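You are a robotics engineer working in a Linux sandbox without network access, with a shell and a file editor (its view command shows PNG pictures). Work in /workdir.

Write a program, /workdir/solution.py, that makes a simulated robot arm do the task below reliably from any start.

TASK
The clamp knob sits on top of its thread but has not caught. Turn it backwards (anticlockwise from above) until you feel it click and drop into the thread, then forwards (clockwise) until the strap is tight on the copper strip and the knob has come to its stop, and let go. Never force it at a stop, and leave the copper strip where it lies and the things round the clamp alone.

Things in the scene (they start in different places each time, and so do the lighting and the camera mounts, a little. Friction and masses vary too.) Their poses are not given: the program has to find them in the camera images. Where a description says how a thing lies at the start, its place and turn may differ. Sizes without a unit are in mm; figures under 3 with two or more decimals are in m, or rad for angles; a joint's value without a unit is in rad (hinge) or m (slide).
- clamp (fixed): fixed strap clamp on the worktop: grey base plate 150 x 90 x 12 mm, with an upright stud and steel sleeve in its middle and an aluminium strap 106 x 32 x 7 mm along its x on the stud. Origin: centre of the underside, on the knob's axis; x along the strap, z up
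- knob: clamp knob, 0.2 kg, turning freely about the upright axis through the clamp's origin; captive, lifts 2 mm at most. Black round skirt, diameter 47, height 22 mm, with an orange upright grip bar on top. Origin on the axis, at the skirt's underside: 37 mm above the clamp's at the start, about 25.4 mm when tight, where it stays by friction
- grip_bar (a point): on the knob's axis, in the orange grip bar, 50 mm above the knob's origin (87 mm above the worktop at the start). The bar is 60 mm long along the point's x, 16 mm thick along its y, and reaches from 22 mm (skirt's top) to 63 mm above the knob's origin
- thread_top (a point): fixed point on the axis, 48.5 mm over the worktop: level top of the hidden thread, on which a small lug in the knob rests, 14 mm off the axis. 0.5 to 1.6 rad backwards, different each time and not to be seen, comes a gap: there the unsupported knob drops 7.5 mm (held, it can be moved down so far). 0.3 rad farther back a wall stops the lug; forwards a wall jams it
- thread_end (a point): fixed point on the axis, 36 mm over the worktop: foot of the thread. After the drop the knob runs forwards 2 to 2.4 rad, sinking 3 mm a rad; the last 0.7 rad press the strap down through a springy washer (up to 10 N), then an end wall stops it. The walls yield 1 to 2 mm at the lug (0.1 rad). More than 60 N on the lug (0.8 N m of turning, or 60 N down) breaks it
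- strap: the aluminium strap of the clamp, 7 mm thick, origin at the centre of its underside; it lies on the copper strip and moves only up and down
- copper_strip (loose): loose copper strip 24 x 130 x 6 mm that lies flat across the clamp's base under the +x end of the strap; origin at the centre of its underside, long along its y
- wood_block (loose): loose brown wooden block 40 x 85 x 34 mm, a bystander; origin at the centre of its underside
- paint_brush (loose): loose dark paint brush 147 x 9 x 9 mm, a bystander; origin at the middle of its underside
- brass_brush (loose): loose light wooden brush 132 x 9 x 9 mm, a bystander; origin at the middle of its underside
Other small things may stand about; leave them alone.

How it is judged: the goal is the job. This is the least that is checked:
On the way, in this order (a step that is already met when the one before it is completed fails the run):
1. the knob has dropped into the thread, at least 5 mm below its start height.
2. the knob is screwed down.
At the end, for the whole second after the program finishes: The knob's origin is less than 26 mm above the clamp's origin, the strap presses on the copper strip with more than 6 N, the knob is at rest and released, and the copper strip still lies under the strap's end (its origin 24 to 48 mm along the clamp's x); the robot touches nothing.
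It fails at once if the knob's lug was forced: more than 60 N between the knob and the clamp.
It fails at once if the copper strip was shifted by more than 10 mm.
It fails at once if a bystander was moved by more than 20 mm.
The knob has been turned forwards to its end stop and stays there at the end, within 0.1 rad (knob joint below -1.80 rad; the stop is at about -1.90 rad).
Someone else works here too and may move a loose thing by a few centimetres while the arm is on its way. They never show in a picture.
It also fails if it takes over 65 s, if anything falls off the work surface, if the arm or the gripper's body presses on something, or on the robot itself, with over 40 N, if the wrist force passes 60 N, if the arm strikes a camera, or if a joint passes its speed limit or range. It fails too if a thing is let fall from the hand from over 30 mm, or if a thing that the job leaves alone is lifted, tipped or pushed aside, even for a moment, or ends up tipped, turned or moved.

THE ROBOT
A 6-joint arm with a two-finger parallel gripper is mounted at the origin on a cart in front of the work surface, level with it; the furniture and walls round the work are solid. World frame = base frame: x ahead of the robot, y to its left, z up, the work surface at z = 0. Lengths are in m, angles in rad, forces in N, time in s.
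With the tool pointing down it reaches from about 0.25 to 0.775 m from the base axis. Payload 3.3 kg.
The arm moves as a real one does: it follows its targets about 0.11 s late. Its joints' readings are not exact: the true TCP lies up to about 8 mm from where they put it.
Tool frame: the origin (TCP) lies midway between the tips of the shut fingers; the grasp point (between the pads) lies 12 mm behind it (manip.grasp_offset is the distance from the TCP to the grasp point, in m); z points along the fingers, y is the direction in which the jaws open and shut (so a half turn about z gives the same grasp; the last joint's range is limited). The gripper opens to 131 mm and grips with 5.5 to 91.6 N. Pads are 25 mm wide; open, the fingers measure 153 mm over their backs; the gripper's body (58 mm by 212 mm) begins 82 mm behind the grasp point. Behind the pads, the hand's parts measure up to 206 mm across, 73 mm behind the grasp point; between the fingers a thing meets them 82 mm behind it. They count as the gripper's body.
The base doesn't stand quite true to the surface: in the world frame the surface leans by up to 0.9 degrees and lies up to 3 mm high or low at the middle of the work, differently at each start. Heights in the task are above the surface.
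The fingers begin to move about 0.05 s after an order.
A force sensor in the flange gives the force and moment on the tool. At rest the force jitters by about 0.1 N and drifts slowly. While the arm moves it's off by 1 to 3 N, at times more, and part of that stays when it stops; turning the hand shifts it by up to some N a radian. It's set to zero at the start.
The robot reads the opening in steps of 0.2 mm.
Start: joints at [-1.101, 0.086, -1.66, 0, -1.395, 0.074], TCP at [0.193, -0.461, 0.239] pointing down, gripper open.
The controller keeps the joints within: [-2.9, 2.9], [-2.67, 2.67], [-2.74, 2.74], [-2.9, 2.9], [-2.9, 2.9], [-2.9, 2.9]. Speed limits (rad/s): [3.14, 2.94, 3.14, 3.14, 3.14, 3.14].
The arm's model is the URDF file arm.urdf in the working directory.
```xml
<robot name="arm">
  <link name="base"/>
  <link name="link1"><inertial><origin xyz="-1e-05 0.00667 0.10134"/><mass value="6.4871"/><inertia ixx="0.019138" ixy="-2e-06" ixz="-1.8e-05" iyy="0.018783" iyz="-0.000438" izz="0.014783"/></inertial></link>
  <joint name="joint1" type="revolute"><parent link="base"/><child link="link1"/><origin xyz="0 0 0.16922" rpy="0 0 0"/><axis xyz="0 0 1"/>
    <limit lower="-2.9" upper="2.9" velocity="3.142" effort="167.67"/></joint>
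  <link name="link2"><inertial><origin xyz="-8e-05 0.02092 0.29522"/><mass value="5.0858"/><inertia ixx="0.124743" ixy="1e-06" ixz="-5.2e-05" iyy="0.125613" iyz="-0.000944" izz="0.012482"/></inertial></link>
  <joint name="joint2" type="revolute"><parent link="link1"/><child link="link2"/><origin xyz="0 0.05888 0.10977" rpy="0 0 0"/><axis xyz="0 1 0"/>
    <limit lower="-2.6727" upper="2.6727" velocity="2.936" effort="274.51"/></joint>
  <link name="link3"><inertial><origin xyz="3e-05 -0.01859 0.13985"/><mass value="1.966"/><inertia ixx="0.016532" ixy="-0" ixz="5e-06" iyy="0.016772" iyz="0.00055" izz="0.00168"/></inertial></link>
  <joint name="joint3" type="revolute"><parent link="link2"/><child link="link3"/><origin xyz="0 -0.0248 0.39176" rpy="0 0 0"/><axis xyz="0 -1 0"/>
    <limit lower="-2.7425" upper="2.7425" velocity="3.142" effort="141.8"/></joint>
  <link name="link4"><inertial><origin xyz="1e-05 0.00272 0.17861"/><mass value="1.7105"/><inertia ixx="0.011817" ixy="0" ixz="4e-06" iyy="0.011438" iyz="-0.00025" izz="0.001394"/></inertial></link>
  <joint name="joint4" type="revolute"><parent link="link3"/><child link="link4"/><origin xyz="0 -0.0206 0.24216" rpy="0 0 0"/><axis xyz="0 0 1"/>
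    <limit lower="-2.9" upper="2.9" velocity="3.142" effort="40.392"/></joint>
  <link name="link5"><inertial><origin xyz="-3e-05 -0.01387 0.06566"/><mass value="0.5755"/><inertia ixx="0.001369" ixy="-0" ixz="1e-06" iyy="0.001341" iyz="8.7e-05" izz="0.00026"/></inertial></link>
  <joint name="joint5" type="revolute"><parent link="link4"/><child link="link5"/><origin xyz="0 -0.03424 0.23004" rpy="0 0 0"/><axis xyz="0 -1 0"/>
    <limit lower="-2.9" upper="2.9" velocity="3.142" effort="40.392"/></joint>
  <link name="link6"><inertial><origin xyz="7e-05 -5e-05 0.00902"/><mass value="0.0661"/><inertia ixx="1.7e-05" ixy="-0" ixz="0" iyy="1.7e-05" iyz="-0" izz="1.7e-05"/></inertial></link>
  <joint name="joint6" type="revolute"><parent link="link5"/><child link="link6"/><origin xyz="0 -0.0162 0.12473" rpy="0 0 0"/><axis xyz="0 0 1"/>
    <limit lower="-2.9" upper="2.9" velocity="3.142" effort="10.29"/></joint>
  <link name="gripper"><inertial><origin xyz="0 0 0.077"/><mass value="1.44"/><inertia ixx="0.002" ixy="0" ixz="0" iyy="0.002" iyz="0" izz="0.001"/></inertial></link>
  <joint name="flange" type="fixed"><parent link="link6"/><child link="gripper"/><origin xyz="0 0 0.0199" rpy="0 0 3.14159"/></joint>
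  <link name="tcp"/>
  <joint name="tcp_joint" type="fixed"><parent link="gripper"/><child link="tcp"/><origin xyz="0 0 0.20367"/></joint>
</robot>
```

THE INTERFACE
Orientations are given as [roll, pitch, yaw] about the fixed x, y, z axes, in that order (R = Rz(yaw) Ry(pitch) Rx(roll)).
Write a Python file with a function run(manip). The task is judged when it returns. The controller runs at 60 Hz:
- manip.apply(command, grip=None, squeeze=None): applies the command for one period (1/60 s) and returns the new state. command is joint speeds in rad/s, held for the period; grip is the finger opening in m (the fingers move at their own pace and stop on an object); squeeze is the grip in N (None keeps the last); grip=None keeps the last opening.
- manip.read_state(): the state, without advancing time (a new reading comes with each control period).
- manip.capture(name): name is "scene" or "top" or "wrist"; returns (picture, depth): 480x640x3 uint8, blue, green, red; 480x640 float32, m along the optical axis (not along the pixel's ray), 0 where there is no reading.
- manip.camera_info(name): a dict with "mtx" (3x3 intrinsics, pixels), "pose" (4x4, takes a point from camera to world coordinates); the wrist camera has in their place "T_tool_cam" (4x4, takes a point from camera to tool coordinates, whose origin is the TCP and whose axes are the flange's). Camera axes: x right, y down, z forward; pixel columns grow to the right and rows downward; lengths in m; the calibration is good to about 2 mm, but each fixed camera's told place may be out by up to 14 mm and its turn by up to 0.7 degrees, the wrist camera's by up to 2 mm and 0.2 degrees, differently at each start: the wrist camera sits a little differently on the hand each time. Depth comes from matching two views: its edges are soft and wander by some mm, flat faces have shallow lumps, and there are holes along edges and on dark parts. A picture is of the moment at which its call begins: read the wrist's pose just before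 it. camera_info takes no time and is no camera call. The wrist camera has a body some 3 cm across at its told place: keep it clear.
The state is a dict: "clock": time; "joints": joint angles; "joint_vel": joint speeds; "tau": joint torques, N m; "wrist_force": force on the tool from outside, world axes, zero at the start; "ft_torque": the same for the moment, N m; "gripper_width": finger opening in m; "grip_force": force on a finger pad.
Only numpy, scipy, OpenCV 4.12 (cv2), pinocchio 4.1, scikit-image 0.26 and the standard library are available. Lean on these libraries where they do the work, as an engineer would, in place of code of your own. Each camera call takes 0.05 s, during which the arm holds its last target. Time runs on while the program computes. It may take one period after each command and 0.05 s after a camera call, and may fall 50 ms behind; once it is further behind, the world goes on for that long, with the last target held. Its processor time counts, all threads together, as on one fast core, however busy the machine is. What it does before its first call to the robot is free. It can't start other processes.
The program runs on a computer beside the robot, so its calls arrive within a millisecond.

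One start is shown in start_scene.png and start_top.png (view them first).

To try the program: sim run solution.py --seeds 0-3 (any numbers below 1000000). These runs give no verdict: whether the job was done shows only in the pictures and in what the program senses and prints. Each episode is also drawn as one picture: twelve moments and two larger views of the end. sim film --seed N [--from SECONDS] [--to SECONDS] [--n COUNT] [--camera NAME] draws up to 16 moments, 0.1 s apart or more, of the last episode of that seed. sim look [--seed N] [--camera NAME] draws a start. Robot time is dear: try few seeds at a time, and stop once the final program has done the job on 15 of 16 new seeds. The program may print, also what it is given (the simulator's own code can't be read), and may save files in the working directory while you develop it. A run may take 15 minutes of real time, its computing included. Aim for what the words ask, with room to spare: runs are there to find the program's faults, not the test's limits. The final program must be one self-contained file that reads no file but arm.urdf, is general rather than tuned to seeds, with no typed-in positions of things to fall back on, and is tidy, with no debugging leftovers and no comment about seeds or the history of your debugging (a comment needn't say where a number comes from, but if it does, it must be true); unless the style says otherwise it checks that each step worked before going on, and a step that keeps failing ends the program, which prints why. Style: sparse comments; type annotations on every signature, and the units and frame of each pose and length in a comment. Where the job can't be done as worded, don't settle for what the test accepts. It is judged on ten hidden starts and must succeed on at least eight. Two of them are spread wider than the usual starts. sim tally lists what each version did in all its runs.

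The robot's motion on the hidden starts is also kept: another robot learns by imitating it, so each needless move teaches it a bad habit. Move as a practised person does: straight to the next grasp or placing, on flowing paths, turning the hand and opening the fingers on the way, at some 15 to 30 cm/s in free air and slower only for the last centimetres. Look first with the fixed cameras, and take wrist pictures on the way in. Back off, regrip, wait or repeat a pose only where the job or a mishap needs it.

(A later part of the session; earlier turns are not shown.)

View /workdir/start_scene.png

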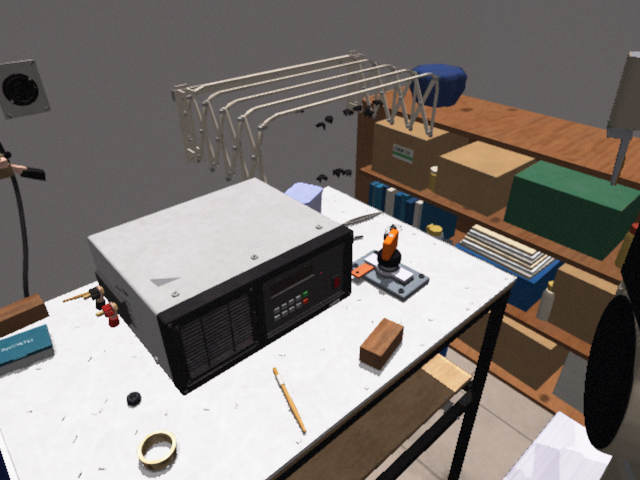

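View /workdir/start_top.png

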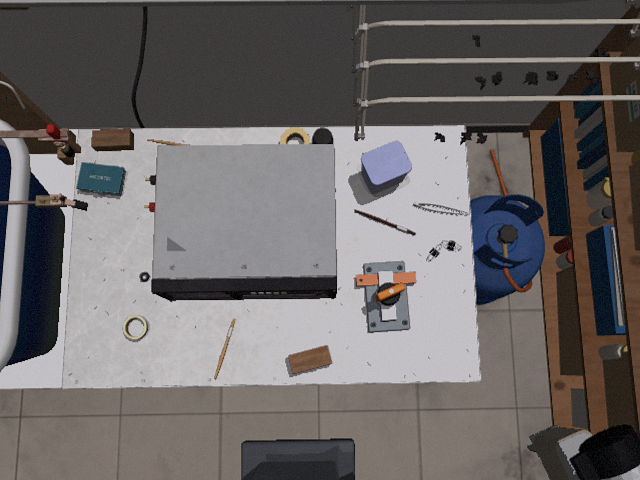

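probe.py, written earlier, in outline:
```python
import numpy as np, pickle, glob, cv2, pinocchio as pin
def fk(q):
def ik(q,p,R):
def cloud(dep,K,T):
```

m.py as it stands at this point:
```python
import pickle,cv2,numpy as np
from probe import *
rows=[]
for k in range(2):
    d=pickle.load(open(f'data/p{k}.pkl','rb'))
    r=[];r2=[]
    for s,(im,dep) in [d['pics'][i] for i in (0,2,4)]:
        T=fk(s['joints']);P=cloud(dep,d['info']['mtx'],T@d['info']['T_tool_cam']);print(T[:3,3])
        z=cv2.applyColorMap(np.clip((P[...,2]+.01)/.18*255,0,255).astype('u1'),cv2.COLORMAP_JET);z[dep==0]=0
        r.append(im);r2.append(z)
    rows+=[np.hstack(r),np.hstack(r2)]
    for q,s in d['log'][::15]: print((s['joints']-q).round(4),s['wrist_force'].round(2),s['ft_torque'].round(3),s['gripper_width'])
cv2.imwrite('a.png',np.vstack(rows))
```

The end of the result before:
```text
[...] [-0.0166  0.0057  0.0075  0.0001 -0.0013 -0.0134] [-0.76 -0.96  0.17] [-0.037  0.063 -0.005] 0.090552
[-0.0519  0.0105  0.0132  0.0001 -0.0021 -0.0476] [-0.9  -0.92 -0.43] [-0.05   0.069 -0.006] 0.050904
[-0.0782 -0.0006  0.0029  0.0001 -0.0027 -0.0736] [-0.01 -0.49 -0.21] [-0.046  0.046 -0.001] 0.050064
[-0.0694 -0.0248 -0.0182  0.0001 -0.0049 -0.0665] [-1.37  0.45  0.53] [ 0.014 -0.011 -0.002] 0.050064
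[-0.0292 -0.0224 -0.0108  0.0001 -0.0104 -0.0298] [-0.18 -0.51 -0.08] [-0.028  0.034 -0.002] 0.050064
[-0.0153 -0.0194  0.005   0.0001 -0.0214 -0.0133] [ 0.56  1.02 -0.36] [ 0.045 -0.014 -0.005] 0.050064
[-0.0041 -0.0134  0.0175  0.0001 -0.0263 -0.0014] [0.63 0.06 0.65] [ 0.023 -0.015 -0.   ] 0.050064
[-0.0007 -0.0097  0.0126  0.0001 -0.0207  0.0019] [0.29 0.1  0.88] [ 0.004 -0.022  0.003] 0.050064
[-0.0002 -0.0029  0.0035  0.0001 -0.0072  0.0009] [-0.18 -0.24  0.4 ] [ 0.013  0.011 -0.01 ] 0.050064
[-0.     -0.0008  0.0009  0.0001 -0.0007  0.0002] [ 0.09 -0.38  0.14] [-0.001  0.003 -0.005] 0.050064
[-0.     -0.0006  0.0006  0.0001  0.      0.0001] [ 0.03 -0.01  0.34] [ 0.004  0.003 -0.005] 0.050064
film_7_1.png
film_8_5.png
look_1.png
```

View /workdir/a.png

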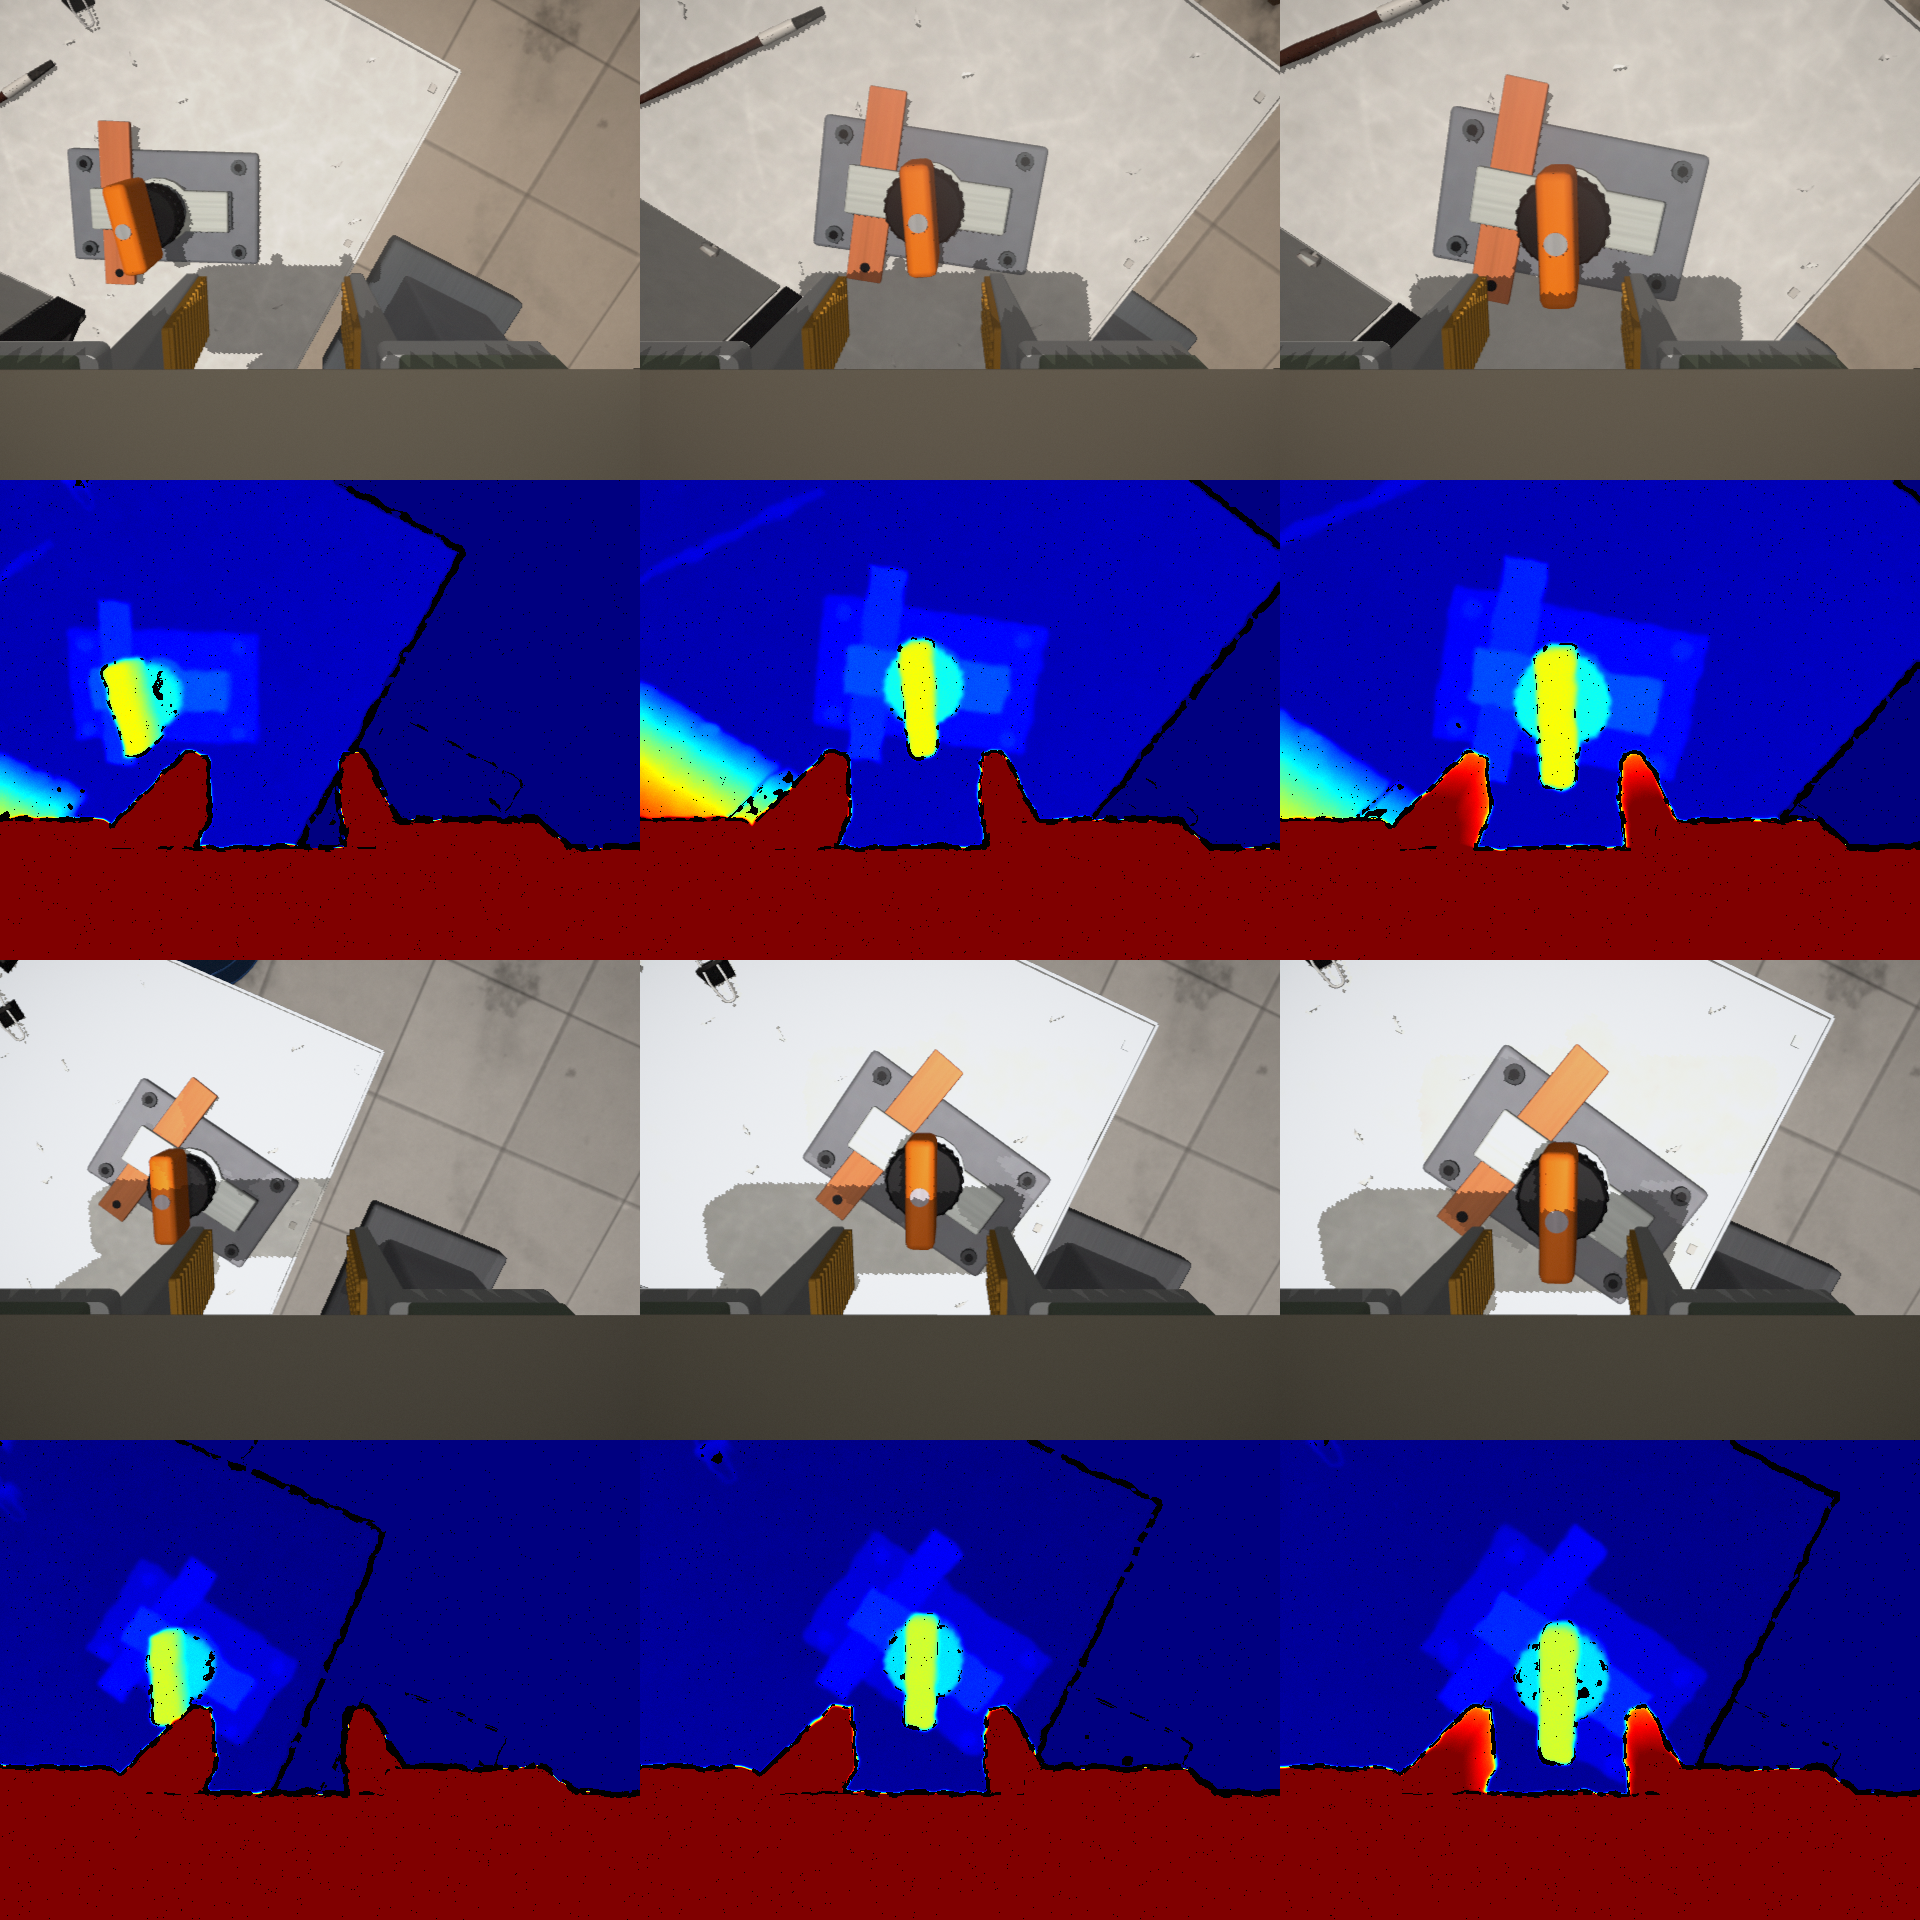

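```bash
cd /workdir; sim film --seed 1 --from 3 --to 4 --n 2 --camera scene
```

View /workdir/pics/film_7_1.png

```text
picture: /workdir/pics/part_0_1.png
```

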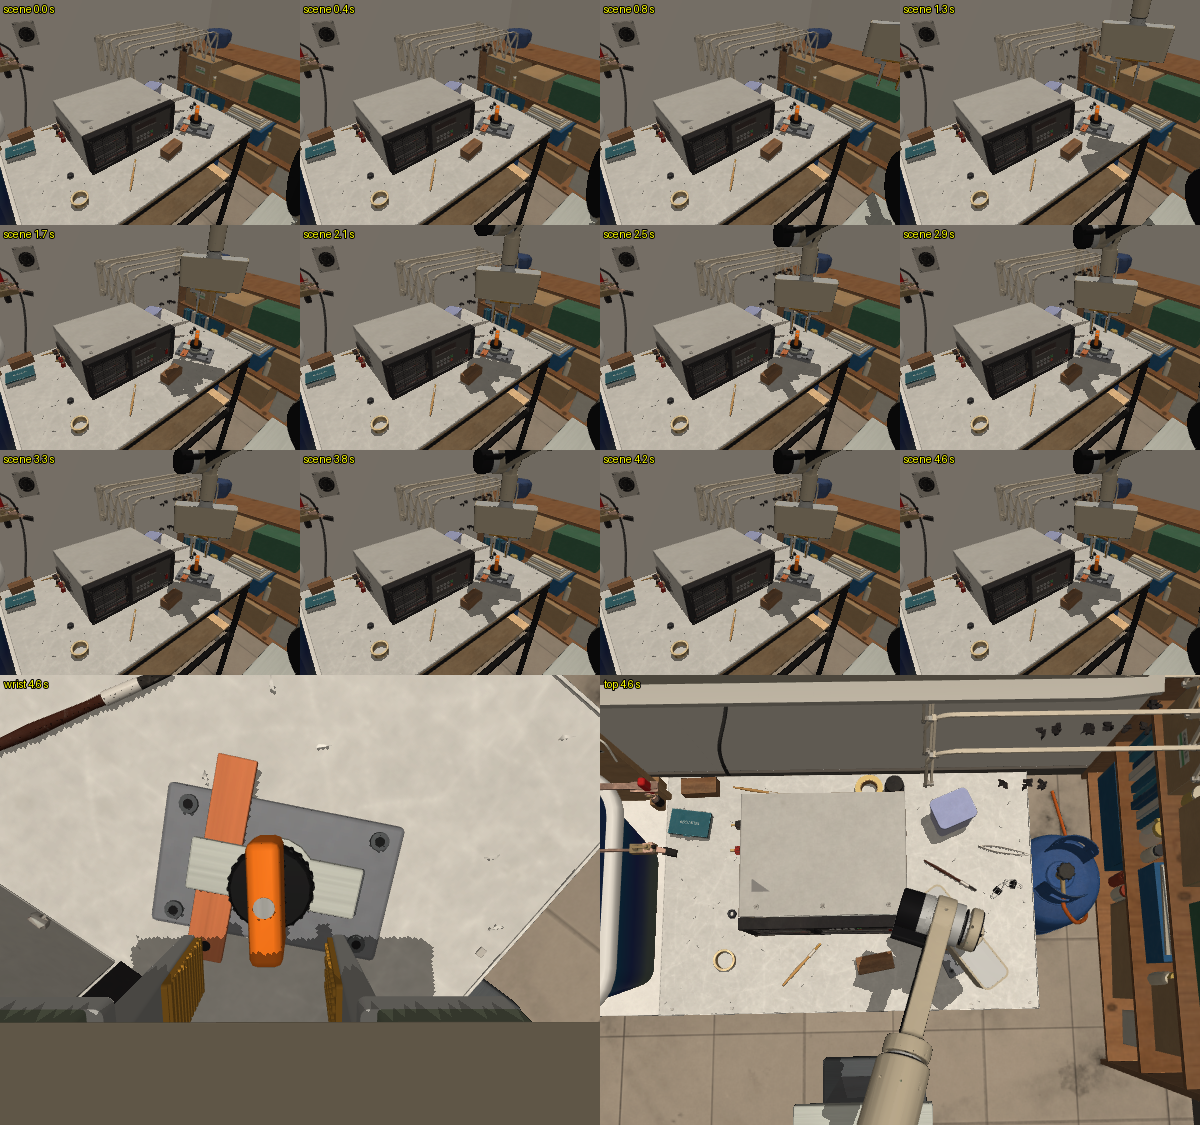

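```bash
cd /workdir; cat > m.py <<'E'
import pickle,cv2,numpy as np
from probe import *
def plane(p):
    k=np.abs(p[:,2]-np.median(p[:,2]))<.015
    for t in(.008,.005,.004,.003):
        A=np.c_[p[:,:2],np.ones(len(p))];c=np.linalg.lstsq(A[k],p[k,2],rcond=None)[0];k=np.abs(A@c-p[:,2])<t
    return c
for k in range(6):
    d=pickle.load(open(f'data/g{k}.pkl','rb'))
    for n in ("top","scene"):
        (im,dep),inf=d[n]
        P=cloud(dep,inf['mtx'],inf['pose'])[dep>0]
        c=plane(P[(abs(P[:,0]-.6)<.2)&(abs(P[:,1]+.05)<.3)&(abs(P[:,2])<.035)])
        h=P[:,2]-P[:,:2]@c[:2]-c[2]
        b=(abs(P[:,0]-.6)<.04)&(abs(P[:,1]+.05)<.04)&(h>.13)&(h<.2)
        b2=(abs(P[:,0]-.6)<.1)&(abs(P[:,1]+.05)<.15)&(h>.14)&(h<.2)
        print(k,n,c.round(4),np.percentile(h[b],[50,95]).round(4),np.percentile(P[b2,:2],.5,axis=0).round(3))
for k in range(2):
    d=pickle.load(open(f'data/p{k}.pkl','rb'))
    for s,(im,dep) in d['pics']:
        T=fk(s['joints']);P=cloud(dep,d['info']['mtx'],T@d['info']['T_tool_cam'])
        p=P[(dep>0)&(abs(P[...,2])<.02)];c=plane(p)
        H=P[...,2]-P[...,:2]@c[:2]-c[2]
        hsv=cv2.cvtColor(im,cv2.COLOR_BGR2HSV)
        m=(dep>0)&(H>.09)&(H<.11)&(np.linalg.norm(P[...,:2]-d['c'],axis=-1)<.05)
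        r=cv2.minAreaRect((P[m][:,:2]*1000).astype('f4'))
        print(T[:3,3].round(3),c.round(4),np.median(H[m]).round(4),np.median(P[m][:,2]).round(4),P[m].mean(0).round(4),np.round(np.r_[r[0],r[1],r[2]],1))
E
python m.py
```

```text
0 top [-0.0043  0.0075  0.0104] [0.1598 0.1653] [ 0.549 -0.104]
0 scene [-0.0071  0.0174  0.0032] [0.1628 0.1658] [ 0.532 -0.12 ]
1 top [-0.0147  0.009   0.0019] [0.1598 0.1646] [ 0.536 -0.085]
1 scene [-0.0074  0.007  -0.0075] [0.1628 0.1655] [ 0.549 -0.112]
2 top [0.0028 0.0114 0.0106] [0.1604 0.1655] [ 0.553 -0.102]
2 scene [ 0.0037  0.0208 -0.0146] [0.16   0.1627] [ 0.532 -0.106]
3 top [ 0.0114 -0.003  -0.007 ] [0.1611 0.1664] [ 0.542 -0.114]
3 scene [ 0.0163 -0.     -0.0106] [0.1609 0.1634] [ 0.534 -0.104]
4 top [-0.0138 -0.003   0.0002] [0.1599 0.165 ] [ 0.535 -0.097]
4 scene [-0.0131 -0.0042  0.0135] [0.1601 0.1632] [ 0.536 -0.105]
5 top [-0.0036  0.0121 -0.0092] [0.1609 0.167 ] [ 0.543 -0.104]
5 scene [-0.0092  0.0075  0.0018] [0.1624 0.1656] [ 0.55  -0.113]
[ 0.429 -0.261  0.235] [-0.0107  0.0039  0.0075] 0.0996 0.1008 [ 0.5206 -0.2095  0.0996] [ 511.1 -201.    42.7   79.8   68. ]
[ 0.49  -0.211  0.214] [-0.0114  0.0039  0.0076] 0.0999 0.1007 [ 0.522  -0.2085  0.0998] [ 520.3 -197.3   37.    75.5   10.1]
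[ 0.508 -0.199  0.175] [-0.0119  0.0041  0.0077] 0.1001 0.1008 [ 0.523  -0.21    0.1001] [ 504.5 -201.7   41.6   89.5   71.1]
[ 0.509 -0.197  0.138] [-0.0119  0.0039  0.0076] 0.1001 0.1007 [ 0.5233 -0.2101  0.1   ] [ 512.  -185.8   69.3   92.5   65.3]
[ 0.509 -0.197  0.126] [-0.0119  0.0039  0.0076] 0.1001 0.1007 [ 0.5231 -0.21    0.1   ] [ 509.4 -186.3   75.1   90.5   71.7]
[ 0.392 -0.306  0.236] [ 0.0011  0.0163 -0.0024] 0.1003 0.094 [ 0.4653 -0.2631  0.093 ] [ 463.9 -260.1   39.4   61.9   43.3]
[ 0.444 -0.268  0.214] [ 0.0004  0.0164 -0.0022] 0.1004 0.0941 [ 0.4667 -0.2633  0.0933] [ 466.4 -260.5   16.8   61.4   22.5]
[ 0.459 -0.259  0.174] [ 0.0002  0.0165 -0.002 ] 0.1005 0.0943 [ 0.4668 -0.264   0.0934] [ 462.3 -262.2   81.7   58.7    6.2]
[ 0.459 -0.258  0.137] [ 0.0002  0.0164 -0.002 ] 0.1005 0.0943 [ 0.4669 -0.2643  0.0936] [ 458.6 -245.3   75.5   73.2   69.9]
[ 0.46  -0.258  0.126] [ 0.0002  0.0165 -0.002 ] 0.1005 0.0943 [ 0.4669 -0.2644  0.0936] [ 458.9 -247.1   76.9   67.4   74.8]
```

```bash
cd /workdir; cat > solution.py <<'E'
"""Catch a clamp knob's thread by turning it backwards, then screw it down to its stop.

Units are m, rad, N and s. Positions are in the world (robot base) frame unless noted.
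"""
from dataclasses import dataclass
from typing import Any, Optional

import cv2
import numpy as np
import pinocchio as pin

DT = 1 / 60
UP = np.array([0.0, 0.0, 1.0])
MAX_JOINT_SPEED = 2.4  # rad/s
WRIST_RANGE = 2.8  # rad, usable travel of the last joint to either side

BAR_TOP = 0.100  # m above the worktop, before the drop
BAR_LENGTH, BAR_WIDTH = 0.060, 0.016  # m
GRIP_DEPTH = 0.016  # m, fingertips below the bar's top: a high grip keeps the hand over tall neighbours
OPENING = 0.050  # m
SQUEEZE = 30.0  # N

MAX_BACK = 2.0  # rad, from the start to just past the farthest back wall
MAX_FORWARD = 2.9  # rad, from the back wall to just past the farthest end wall


class Failure(Exception):
    """A step did not work; the message says why."""


@dataclass
class Bar:
    top: np.ndarray  # m, world: where the knob's axis leaves the bar's top face
    axis: np.ndarray  # unit vector, world: the knob's axis, pointing up
    heading: float  # rad about the axis from world x, along the bar (either end)


def tool_rotation(axis: np.ndarray, heading: float) -> np.ndarray:
    """Tool-to-world rotation with the fingers pointing down `axis` and tool x at `heading` (rad)."""
    return pin.exp3(np.cross(UP, axis)) @ pin.rpy.rpyToMatrix(np.pi, 0.0, heading)


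def nearest_heading(heading: float, reference: float) -> float:
    return reference + (heading - reference + np.pi / 2) % np.pi - np.pi / 2


def ease(t: float) -> float:
    t = min(max(t, 0.0), 1.0)
    return t * t * (3 - 2 * t)


class Arm:
    """Streams TCP poses (m, world) to the joint speed interface."""

    def __init__(self, manip: Any) -> None:
        self.manip = manip
        self.model = pin.buildModelFromUrdf("arm.urdf")
        self.data = self.model.createData()
        self.frame = self.model.getFrameId("tcp")
        self.state = manip.read_state()
        self.target = np.array(self.state["joints"])  # rad

    def forward(self, joints: np.ndarray) -> np.ndarray:
        """4x4 tool-to-world pose (m)."""
        pin.framesForwardKinematics(self.model, self.data, np.asarray(joints))
        return self.data.oMf[self.frame].homogeneous.copy()

    def inverse(self, position: np.ndarray, rotation: np.ndarray, steps: int = 2) -> np.ndarray:
        joints = self.target
        for _ in range(steps):
            pose = self.forward(joints)
            error = np.r_[position - pose[:3, 3], pin.log3(rotation @ pose[:3, :3].T)]
            jacobian = pin.computeFrameJacobian(self.model, self.data, joints, self.frame, pin.LOCAL_WORLD_ALIGNED)
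            joints = joints + np.clip(np.linalg.solve(jacobian, error), -0.4, 0.4)
        return joints

    def pose(self) -> np.ndarray:
        """Measured 4x4 tool-to-world pose (m)."""
        return self.forward(self.state["joints"])

    def step(self, position: np.ndarray, rotation: np.ndarray, grip: Optional[float] = None) -> None:
        speed = (self.inverse(position, rotation) - self.target) / DT
        speed /= max(1.0, np.abs(speed).max() / MAX_JOINT_SPEED)
        self.target = self.target + speed * DT
        self.state = self.manip.apply(speed, grip=grip, squeeze=SQUEEZE)


def point_cloud(depth: np.ndarray, mtx: np.ndarray, pose: np.ndarray, pixels: np.ndarray) -> np.ndarray:
    """World points (m) of the masked pixels; `pose` is camera-to-world."""
    v, u = np.nonzero(pixels)
    z = depth[v, u]
    return np.c_[(u - mtx[0, 2]) / mtx[0, 0] * z, (v - mtx[1, 2]) / mtx[1, 1] * z, z] @ pose[:3, :3].T + pose[:3, 3]


def fit_worktop(depth: np.ndarray, mtx: np.ndarray, pose: np.ndarray) -> Optional[np.ndarray]:
    """Coefficients (a, b, c) of the worktop z = a x + b y + c (m, world)."""
    sparse = np.zeros(depth.shape, bool)
    sparse[::6, ::6] = True
    points = point_cloud(depth, mtx, pose, sparse & (depth > 0))
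    points = points[np.abs(points[:, 2]) < 0.04]
    if len(points) < 200:
        return None
    design = np.c_[points[:, :2], np.ones(len(points))]
    plane = np.array([0.0, 0.0, np.median(points[:, 2])])
    for band in (0.012, 0.008, 0.005, 0.003, 0.003):
        flat = np.abs(design @ plane - points[:, 2]) < band
        plane = np.linalg.lstsq(design[flat], points[flat, 2], rcond=None)[0]
    return plane


def orange(picture: np.ndarray) -> np.ndarray:
    return cv2.inRange(cv2.cvtColor(picture, cv2.COLOR_BGR2HSV), (4, 130, 50), (24, 255, 255)) > 0


def bar_outlines(picture: np.ndarray, depth: np.ndarray, mtx: np.ndarray, pose: np.ndarray,
                 plane: np.ndarray, lowest: float) -> list[tuple[np.ndarray, np.ndarray, float]]:
    """Plan view of each orange patch between `lowest` (m over the worktop) and the bar's top.

    Each is (centre xy in m, world; length and width in m; heading in rad).
    """
    mask = orange(picture) & (depth > 0)
    points = point_cloud(depth, mtx, pose, mask)
    height = points[:, 2] - points[:, :2] @ plane[:2] - plane[2]
    high = (height > lowest) & (height < BAR_TOP + 0.015)
    mask[mask] = high
    _, labels = cv2.connectedComponents(cv2.dilate(mask.astype(np.uint8), np.ones((5, 5), np.uint8)))
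    points, labels = points[high], labels[mask]
    outlines = []
    for label in np.flatnonzero(np.bincount(labels) >= 30):
        xy = points[labels == label, :2]
        directions = np.linalg.eigh(np.cov(xy.T))[1][:, ::-1]
        low, top = np.percentile(xy @ directions, [1, 99], axis=0)
        outlines.append((directions @ (low + top) / 2, top - low, float(np.arctan2(*directions[::-1, 0]))))
    return outlines


def find_bar(picture: np.ndarray, depth: np.ndarray, mtx: np.ndarray, pose: np.ndarray,
             lowest: float, tolerance: float, near: Optional[Bar] = None) -> Optional[Bar]:
    """The patch closest to the bar's size, if it is within `tolerance` (m) of it."""
    plane = fit_worktop(depth, mtx, pose)
    if plane is None:
        return None
    axis = np.r_[-plane[:2], 1.0]
    axis /= np.linalg.norm(axis)
    best = None
    for centre, size, heading in bar_outlines(picture, depth, mtx, pose, plane, lowest):
        misfit = np.abs(size - (BAR_LENGTH, BAR_WIDTH)).max()
        in_place = np.linalg.norm(centre - near.top[:2]) < 0.06 if near else 0.2 < np.linalg.norm(centre) < 0.8
        if in_place and misfit < tolerance:
            tolerance = misfit
            best = Bar(np.r_[centre, centre @ plane[:2] + plane[2] + BAR_TOP], axis, heading)
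    return best


def locate(manip: Any) -> Bar:
    for name in ("top", "scene", "top", "scene"):
        info = manip.camera_info(name)
        bar = find_bar(*manip.capture(name), info["mtx"], info["pose"], lowest=0.06, tolerance=0.022)
        if bar:
            return bar
    raise Failure("the fixed cameras do not show the grip bar")


def refine(arm: Arm, bar: Bar) -> Optional[Bar]:
    info = arm.manip.camera_info("wrist")
    pose = arm.forward(arm.manip.read_state()["joints"]) @ info["T_tool_cam"]
    seen = find_bar(*arm.manip.capture("wrist"), info["mtx"], pose, lowest=BAR_TOP - 0.005, tolerance=0.007, near=bar)
    if seen:
        seen.heading = nearest_heading(seen.heading, bar.heading)
    return seen


def grasp_heading(arm: Arm, bar: Bar, current: float) -> float:
    """Of the two grasps, the nearer one that leaves the last joint room for both turns."""
    nearest = nearest_heading(bar.heading, current)
    wrist = arm.inverse(bar.top, tool_rotation(UP, nearest), steps=15)[5]
    for flip in (0.0, np.pi, -np.pi):
        # The last joint turns against the heading because the tool points down.
        if MAX_BACK - WRIST_RANGE < wrist - flip < WRIST_RANGE - MAX_BACK:
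            return nearest + flip
    return nearest if abs(wrist) < np.pi / 2 else nearest + np.copysign(np.pi, wrist)


def approach(arm: Arm, bar: Bar) -> Bar:
    """One curve from the start down round the bar, corrected by wrist pictures on the way."""
    start = arm.forward(arm.target)
    origin, origin_heading = start[:3, 3], float(np.arctan2(start[1, 0], start[0, 0]))
    bar = Bar(bar.top, UP, grasp_heading(arm, bar, origin_heading))
    goal = aim = np.r_[bar.top, bar.axis, bar.heading]
    duration = 0.9 + (np.linalg.norm((bar.top - origin)[:2]) + 0.1) / 0.26
    looks = [0.115, 0.065]  # m, heights of the TCP over the bar's top at which pictures are due
    confirmed = False
    rest_force = arm.state["wrist_force"]
    for t in np.arange(DT, duration + 0.15, DT):
        aim = aim + (np.r_[bar.top, bar.axis, bar.heading] - aim) * DT / 0.08
        goal = goal + (aim - goal) * DT / 0.08
        top, axis, heading = goal[:3], goal[3:6], goal[6]
        phase = min(t / duration, 1.0)
        u = 1 - (1 - phase) ** 3 * (1 + 3 * phase)
        above = top + 0.14 * axis
        position = (1 - u) ** 3 * origin + 3 * u * (1 - u) * above + u ** 3 * (top - GRIP_DEPTH * axis)
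        blend = ease(phase / 0.55)
        arm.step(position, tool_rotation(UP + (axis - UP) * blend, origin_heading + (heading - origin_heading) * blend),
                 grip=OPENING)
        offset = arm.pose()[:3, 3] - bar.top
        if looks and offset[2] < looks[0] and np.linalg.norm(offset[:2]) < 0.06:
            looks.pop(0)
            seen = refine(arm, bar)
            print(t, offset, seen)
            if seen:
                bar, confirmed = seen, True
            elif not looks and not confirmed:
                raise Failure("the wrist camera does not show the grip bar")
        if np.linalg.norm(arm.state["wrist_force"] - rest_force) > 15.0:
            raise Failure("the hand met something on its way to the bar")
    return bar


class Hand:
    """Turns the tool about the knob's axis while it yields to the forces from the knob."""

    def __init__(self, arm: Arm, bar: Bar) -> None:
        self.arm = arm
        self.axis = bar.axis
        self.position = arm.forward(arm.target)[:3, 3]  # m, world: commanded TCP
        self.heading = bar.heading  # rad, commanded
        self.rate = 0.0  # rad/s, anticlockwise from above
        self.zero_force = np.array(arm.state["wrist_force"])
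        self.zero_torque = np.array(arm.state["ft_torque"])

    def step(self, rate: float, press: float, grip: Optional[float] = None) -> None:
        force = self.arm.state["wrist_force"] - self.zero_force
        along = force @ self.axis
        self.rate += np.clip(rate - self.rate, -4 * DT, 4 * DT)
        self.heading += self.rate * DT
        self.position = self.position + DT * (0.0003 * (force - along * self.axis) + 0.0004 * (along - press) * self.axis)
        self.arm.step(self.position, tool_rotation(self.axis, self.heading), grip)

    def torque(self) -> float:
        return float((self.arm.state["ft_torque"] - self.zero_torque) @ self.axis)


def run(manip: Any) -> None:
    arm = Arm(manip)
    bar = approach(arm, locate(manip))
    hand = Hand(arm, bar)
    for _ in range(60):
        hand.step(0, 0, grip=0.0)
    for _ in range(60):
        hand.step(0, 7)
    z0 = hand.position[2]
    while hand.position[2] > z0 - 0.0015 and hand.torque() > -0.2 and hand.heading < bar.heading + 2:
        hand.step(0.35, 7)
    for _ in range(200):
        hand.step(0, 7)
    h = hand.heading
    while hand.torque() < 0.35 and hand.heading > h - 2.8:
        hand.step(-0.4, 3)
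    for _ in range(30):
        hand.step(0, 0)
    for _ in range(30):
        hand.step(0, 0, grip=0.04)
E
cat > t.py <<'E'
import pickle,time,numpy as np,solution as S
from probe import fk
for k in range(6):
    d=pickle.load(open(f'data/g{k}.pkl','rb'))
    for n in ("top","scene"):
        (im,dep),i=d[n];t=time.time();b=S.find_bar(im,dep,i['mtx'],i['pose'],.06,.022);t=time.time()-t
        o=S.bar_outlines(im,dep,i['mtx'],i['pose'],S.fit_worktop(dep,i['mtx'],i['pose']),.06)
        print(k,n,round(t,3),b and (b.top.round(4),round(S.nearest_heading(b.heading,-1),2)),[(c.round(2).tolist(),(s*1e3).round().tolist()) for c,s,h in o])
for k in range(2):
    d=pickle.load(open(f'data/p{k}.pkl','rb'));i=d['info']
    for s,(im,dep) in d['pics']:
        T=fk(s['joints'])@i['T_tool_cam'];t=time.time();b=S.find_bar(im,dep,i['mtx'],T,.095,.007);t=time.time()-t
        o=S.bar_outlines(im,dep,i['mtx'],T,S.fit_worktop(dep,i['mtx'],T),.095)
        print(k,round(t,3),b and (b.top.round(4),round(S.nearest_heading(b.heading,-1),3)),[(s*1e3).round(1).tolist() for c,s,h in o])
E
python t.py
```

```text
0 top 0.017 (array([ 0.4875, -0.3155,  0.1053]), -0.93) [([0.49, -0.32], [60.0, 20.0])]
0 scene 0.005 (array([ 0.4798, -0.3296,  0.0944]), -0.89) [([1.13, -0.91], [216.0, 14.0]), ([1.06, -0.93], [252.0, 12.0]), ([0.65, -0.99], [600.0, 354.0]), ([0.33, -0.86], [121.0, 14.0]), ([0.48, -0.33], [77.0, 16.0])]
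1 top 0.005 (array([ 0.5092, -0.1992,  0.0926]), -0.9) [([0.51, -0.2], [60.0, 17.0])]
1 scene 0.005 None [([1.15, -0.9], [224.0, 11.0]), ([1.07, -0.91], [244.0, 12.0]), ([0.69, -0.98], [592.0, 351.0]), ([1.14, -0.84], [103.0, 18.0]), ([0.98, -0.84], [74.0, 19.0]), ([0.54, -0.23], [84.0, 18.0])]
2 top 0.004 (array([ 0.5361, -0.3061,  0.1077]), -1.41) [([0.54, -0.31], [56.0, 18.0])]
2 scene 0.004 (array([ 0.5251, -0.2976,  0.0815]), -1.37) [([1.14, -0.88], [212.0, 41.0]), ([1.06, -0.9], [240.0, 13.0]), ([0.67, -0.96], [603.0, 335.0]), ([0.96, -0.83], [58.0, 15.0]), ([0.53, -0.3], [63.0, 27.0])]
3 top 0.004 (array([ 0.4992, -0.3123,  0.0999]), -0.86) [([0.5, -0.31], [59.0, 18.0])]
3 scene 0.005 (array([ 0.4995, -0.2949,  0.0972]), -1.06) [([1.05, -0.88], [215.0, 12.0]), ([0.67, -0.96], [593.0, 337.0]), ([0.5, -0.29], [75.0, 18.0])]
4 top 0.005 (array([ 0.5331, -0.2546,  0.0927]), -0.84) [([0.53, -0.25], [55.0, 17.0])]
4 scene 0.005 (array([ 0.5475, -0.2625,  0.1068]), -0.85) [([1.14, -0.89], [232.0, 14.0]), ([1.07, -0.89], [237.0, 40.0]), ([0.67, -0.97], [617.0, 352.0]), ([0.55, -0.26], [81.0, 15.0])]
5 top 0.005 (array([ 0.4628, -0.2675,  0.0848]), -1.12) [([0.46, -0.27], [59.0, 17.0])]
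5 scene 0.005 None [([1.15, -0.89], [201.0, 11.0]), ([1.08, -0.91], [258.0, 14.0]), ([0.69, -0.98], [591.0, 349.0]), ([0.48, -0.28], [87.0, 20.0])]
0 0.005 (array([ 0.5212, -0.2075,  0.1012]), -0.883) [[55.4, 14.9]]
0 0.004 (array([ 0.5223, -0.2082,  0.1008]), -0.895) [[54.9, 14.7]]
0 0.004 (array([ 0.5224, -0.2084,  0.1007]), -0.895) [[55.6, 14.0]]
0 0.004 (array([ 0.5224, -0.2087,  0.1006]), -0.888) [[55.8, 14.2]]
0 0.005 (array([ 0.5223, -0.2089,  0.1006]), -0.89) [[55.6, 14.0]]
1 0.004 (array([ 0.466 , -0.2623,  0.0939]), -1.16) [[56.6, 15.7]]
1 0.004 (array([ 0.4667, -0.2622,  0.0937]), -1.175) [[56.3, 14.5]]
1 0.005 (array([ 0.4666, -0.2629,  0.0937]), -1.163) [[55.8, 14.0]]
1 0.004 (array([ 0.4665, -0.2629,  0.0938]), -1.154) [[56.0, 14.2]]
1 0.004 (array([ 0.4666, -0.2633,  0.0938]), -1.163) [[56.5, 14.0]]
```

```bash
cd /workdir; sed -i 's/tolerance=0.007/tolerance=0.010/; s/tolerance=0.022/tolerance=0.030/' solution.py
cat > tail.py <<'E'

_run = run
class _P:
    def __init__(s, m): s.m=m; s.log=[]; s.pics=[]
    def __getattr__(s, a): return getattr(s.m, a)
    def apply(s, c, grip=None, squeeze=None):
        st=s.m.apply(c, grip=grip, squeeze=squeeze); s.log.append((np.array(c), grip, st)); return st
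def run(manip):
    import pickle, time
    p=_P(manip)
    try: _run(p)
    finally:
        st=manip.read_state()
        pickle.dump(dict(log=p.log, end=(st, manip.capture('wrist'), manip.camera_info('wrist'))), open(f'data/r{time.time_ns()}.pkl','wb'))
E
cat > dev.sh <<'E'
cat solution.py tail.py > dev.py; for s in "$@"; do sim run dev.py --seeds $s; mv $(ls data/r1*.pkl | tail -1) data/s$s.pkl; done
E
python -c "import matplotlib" ; cat > plot.py <<'E'
import sys,pickle,numpy as np,cv2
from probe import fk
def load(s):
    d=pickle.load(open(f'data/s{s}.pkl','rb'));L=d['log']
    g=lambda k:np.array([l[2][k] for l in L])
    q=g('joints');qt=q[0]+np.cumsum([l[0] for l in L],0)/60
    T=np.array([fk(x) for x in q]);Tt=np.array([fk(x) for x in qt])
    yaw=lambda T:np.unwrap(np.arctan2(T[:,1,0],T[:,0,0]))
    return dict(t=g('clock'),p=T[:,:3,3],pt=Tt[:,:3,3],yaw=yaw(T),yawt=yaw(Tt),F=g('wrist_force'),M=g('ft_torque'),w=g('gripper_width'),gf=g('grip_force'),q=q,d=d)
def panel(t,ys,name,W=900,H=190):
    im=np.full((H,W,3),255,'u1');lo=min(y.min() for y in ys);hi=max(y.max() for y in ys)+1e-9
    X=lambda t_:50+(t_-t[0])/(t[-1]-t[0])*(W-55);Y=lambda y:H-15-(y-lo)/(hi-lo)*(H-25)
    for s in range(int(t[0])+1,int(t[-1])+1): cv2.line(im,(int(X(s)),0),(int(X(s)),H),(225,)*3);cv2.putText(im,str(s),(int(X(s)),H-2),0,.35,(0,0,0))
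    for v in np.linspace(lo,hi,5): cv2.line(im,(50,int(Y(v))),(W,int(Y(v))),(225,)*3);cv2.putText(im,f'{v:.3g}',(0,int(Y(v))+3),0,.38,(0,0,0))
    for y,c in zip(ys,[(0,0,255),(0,150,0),(255,0,0),(0,0,0)]): cv2.polylines(im,[np.c_[X(t),Y(y)].astype('i4')],False,c,1,16)
    cv2.putText(im,name,(55,14),0,.5,(0,0,0));return im
if __name__=='__main__':
    cols=[]
    for s in sys.argv[1:]:
        r=load(s);i=np.argmax(r['w']<.045)-10;k=slice(i,np.nonzero(r['w']<.03)[0][-1]+5);t=r['t'][k];p=(r['p'][k]-r['p'][i])*1e3;pt=(r['pt'][k]-r['p'][i])*1e3
        cols.append(np.vstack([panel(t,[r['yaw'][k]],f'{s} yaw'),panel(t,[p[:,2],pt[:,2]],'z, target'),panel(t,[p[:,0],p[:,1]],'xy'),panel(t,list(r['F'][k].T),'F'),panel(t,[r['M'][k,2]],'Mz'),panel(t,[np.minimum(r['w'][k]*1e3,20)],'w'),panel(t,[r['gf'][k]],'grip')]))
    cv2.imwrite('a.png',np.hstack(cols))
E
bash dev.sh 5; python plot.py 5
```

View /workdir/a.png

```text
seed 5: ran (14.38 s)
  peaks (forces smoothed over 0.04 s; joint_speed as a share of its limit): {'wrist_N': 16.06, 'joint_speed': 0.27}
  printed:
    1.2 [-0.0219962  -0.01548449  0.11387977] Bar(top=array([ 0.46653876, -0.26314659,  0.09373102]), axis=array([-5.00927626e-04, -1.62846842e-02,  9.99867270e-01]), heading=-1.1545029055996434)
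    1.5666666666666667 [-0.00203098 -0.0046497   0.06467736] Bar(top=array([ 0.46653736, -0.26288839,  0.09379816]), axis=array([-2.85751427e-04, -1.60783913e-02,  9.99870693e-01]), heading=-1.1711294533291279)
seed 5 drawn, picture: /workdir/pics/film_9_5.png
1 run
Traceback (most recent call last):
  File "<string>", line 1, in <module>
    import matplotlib
ModuleNotFoundError: No module named 'matplotlib'
```

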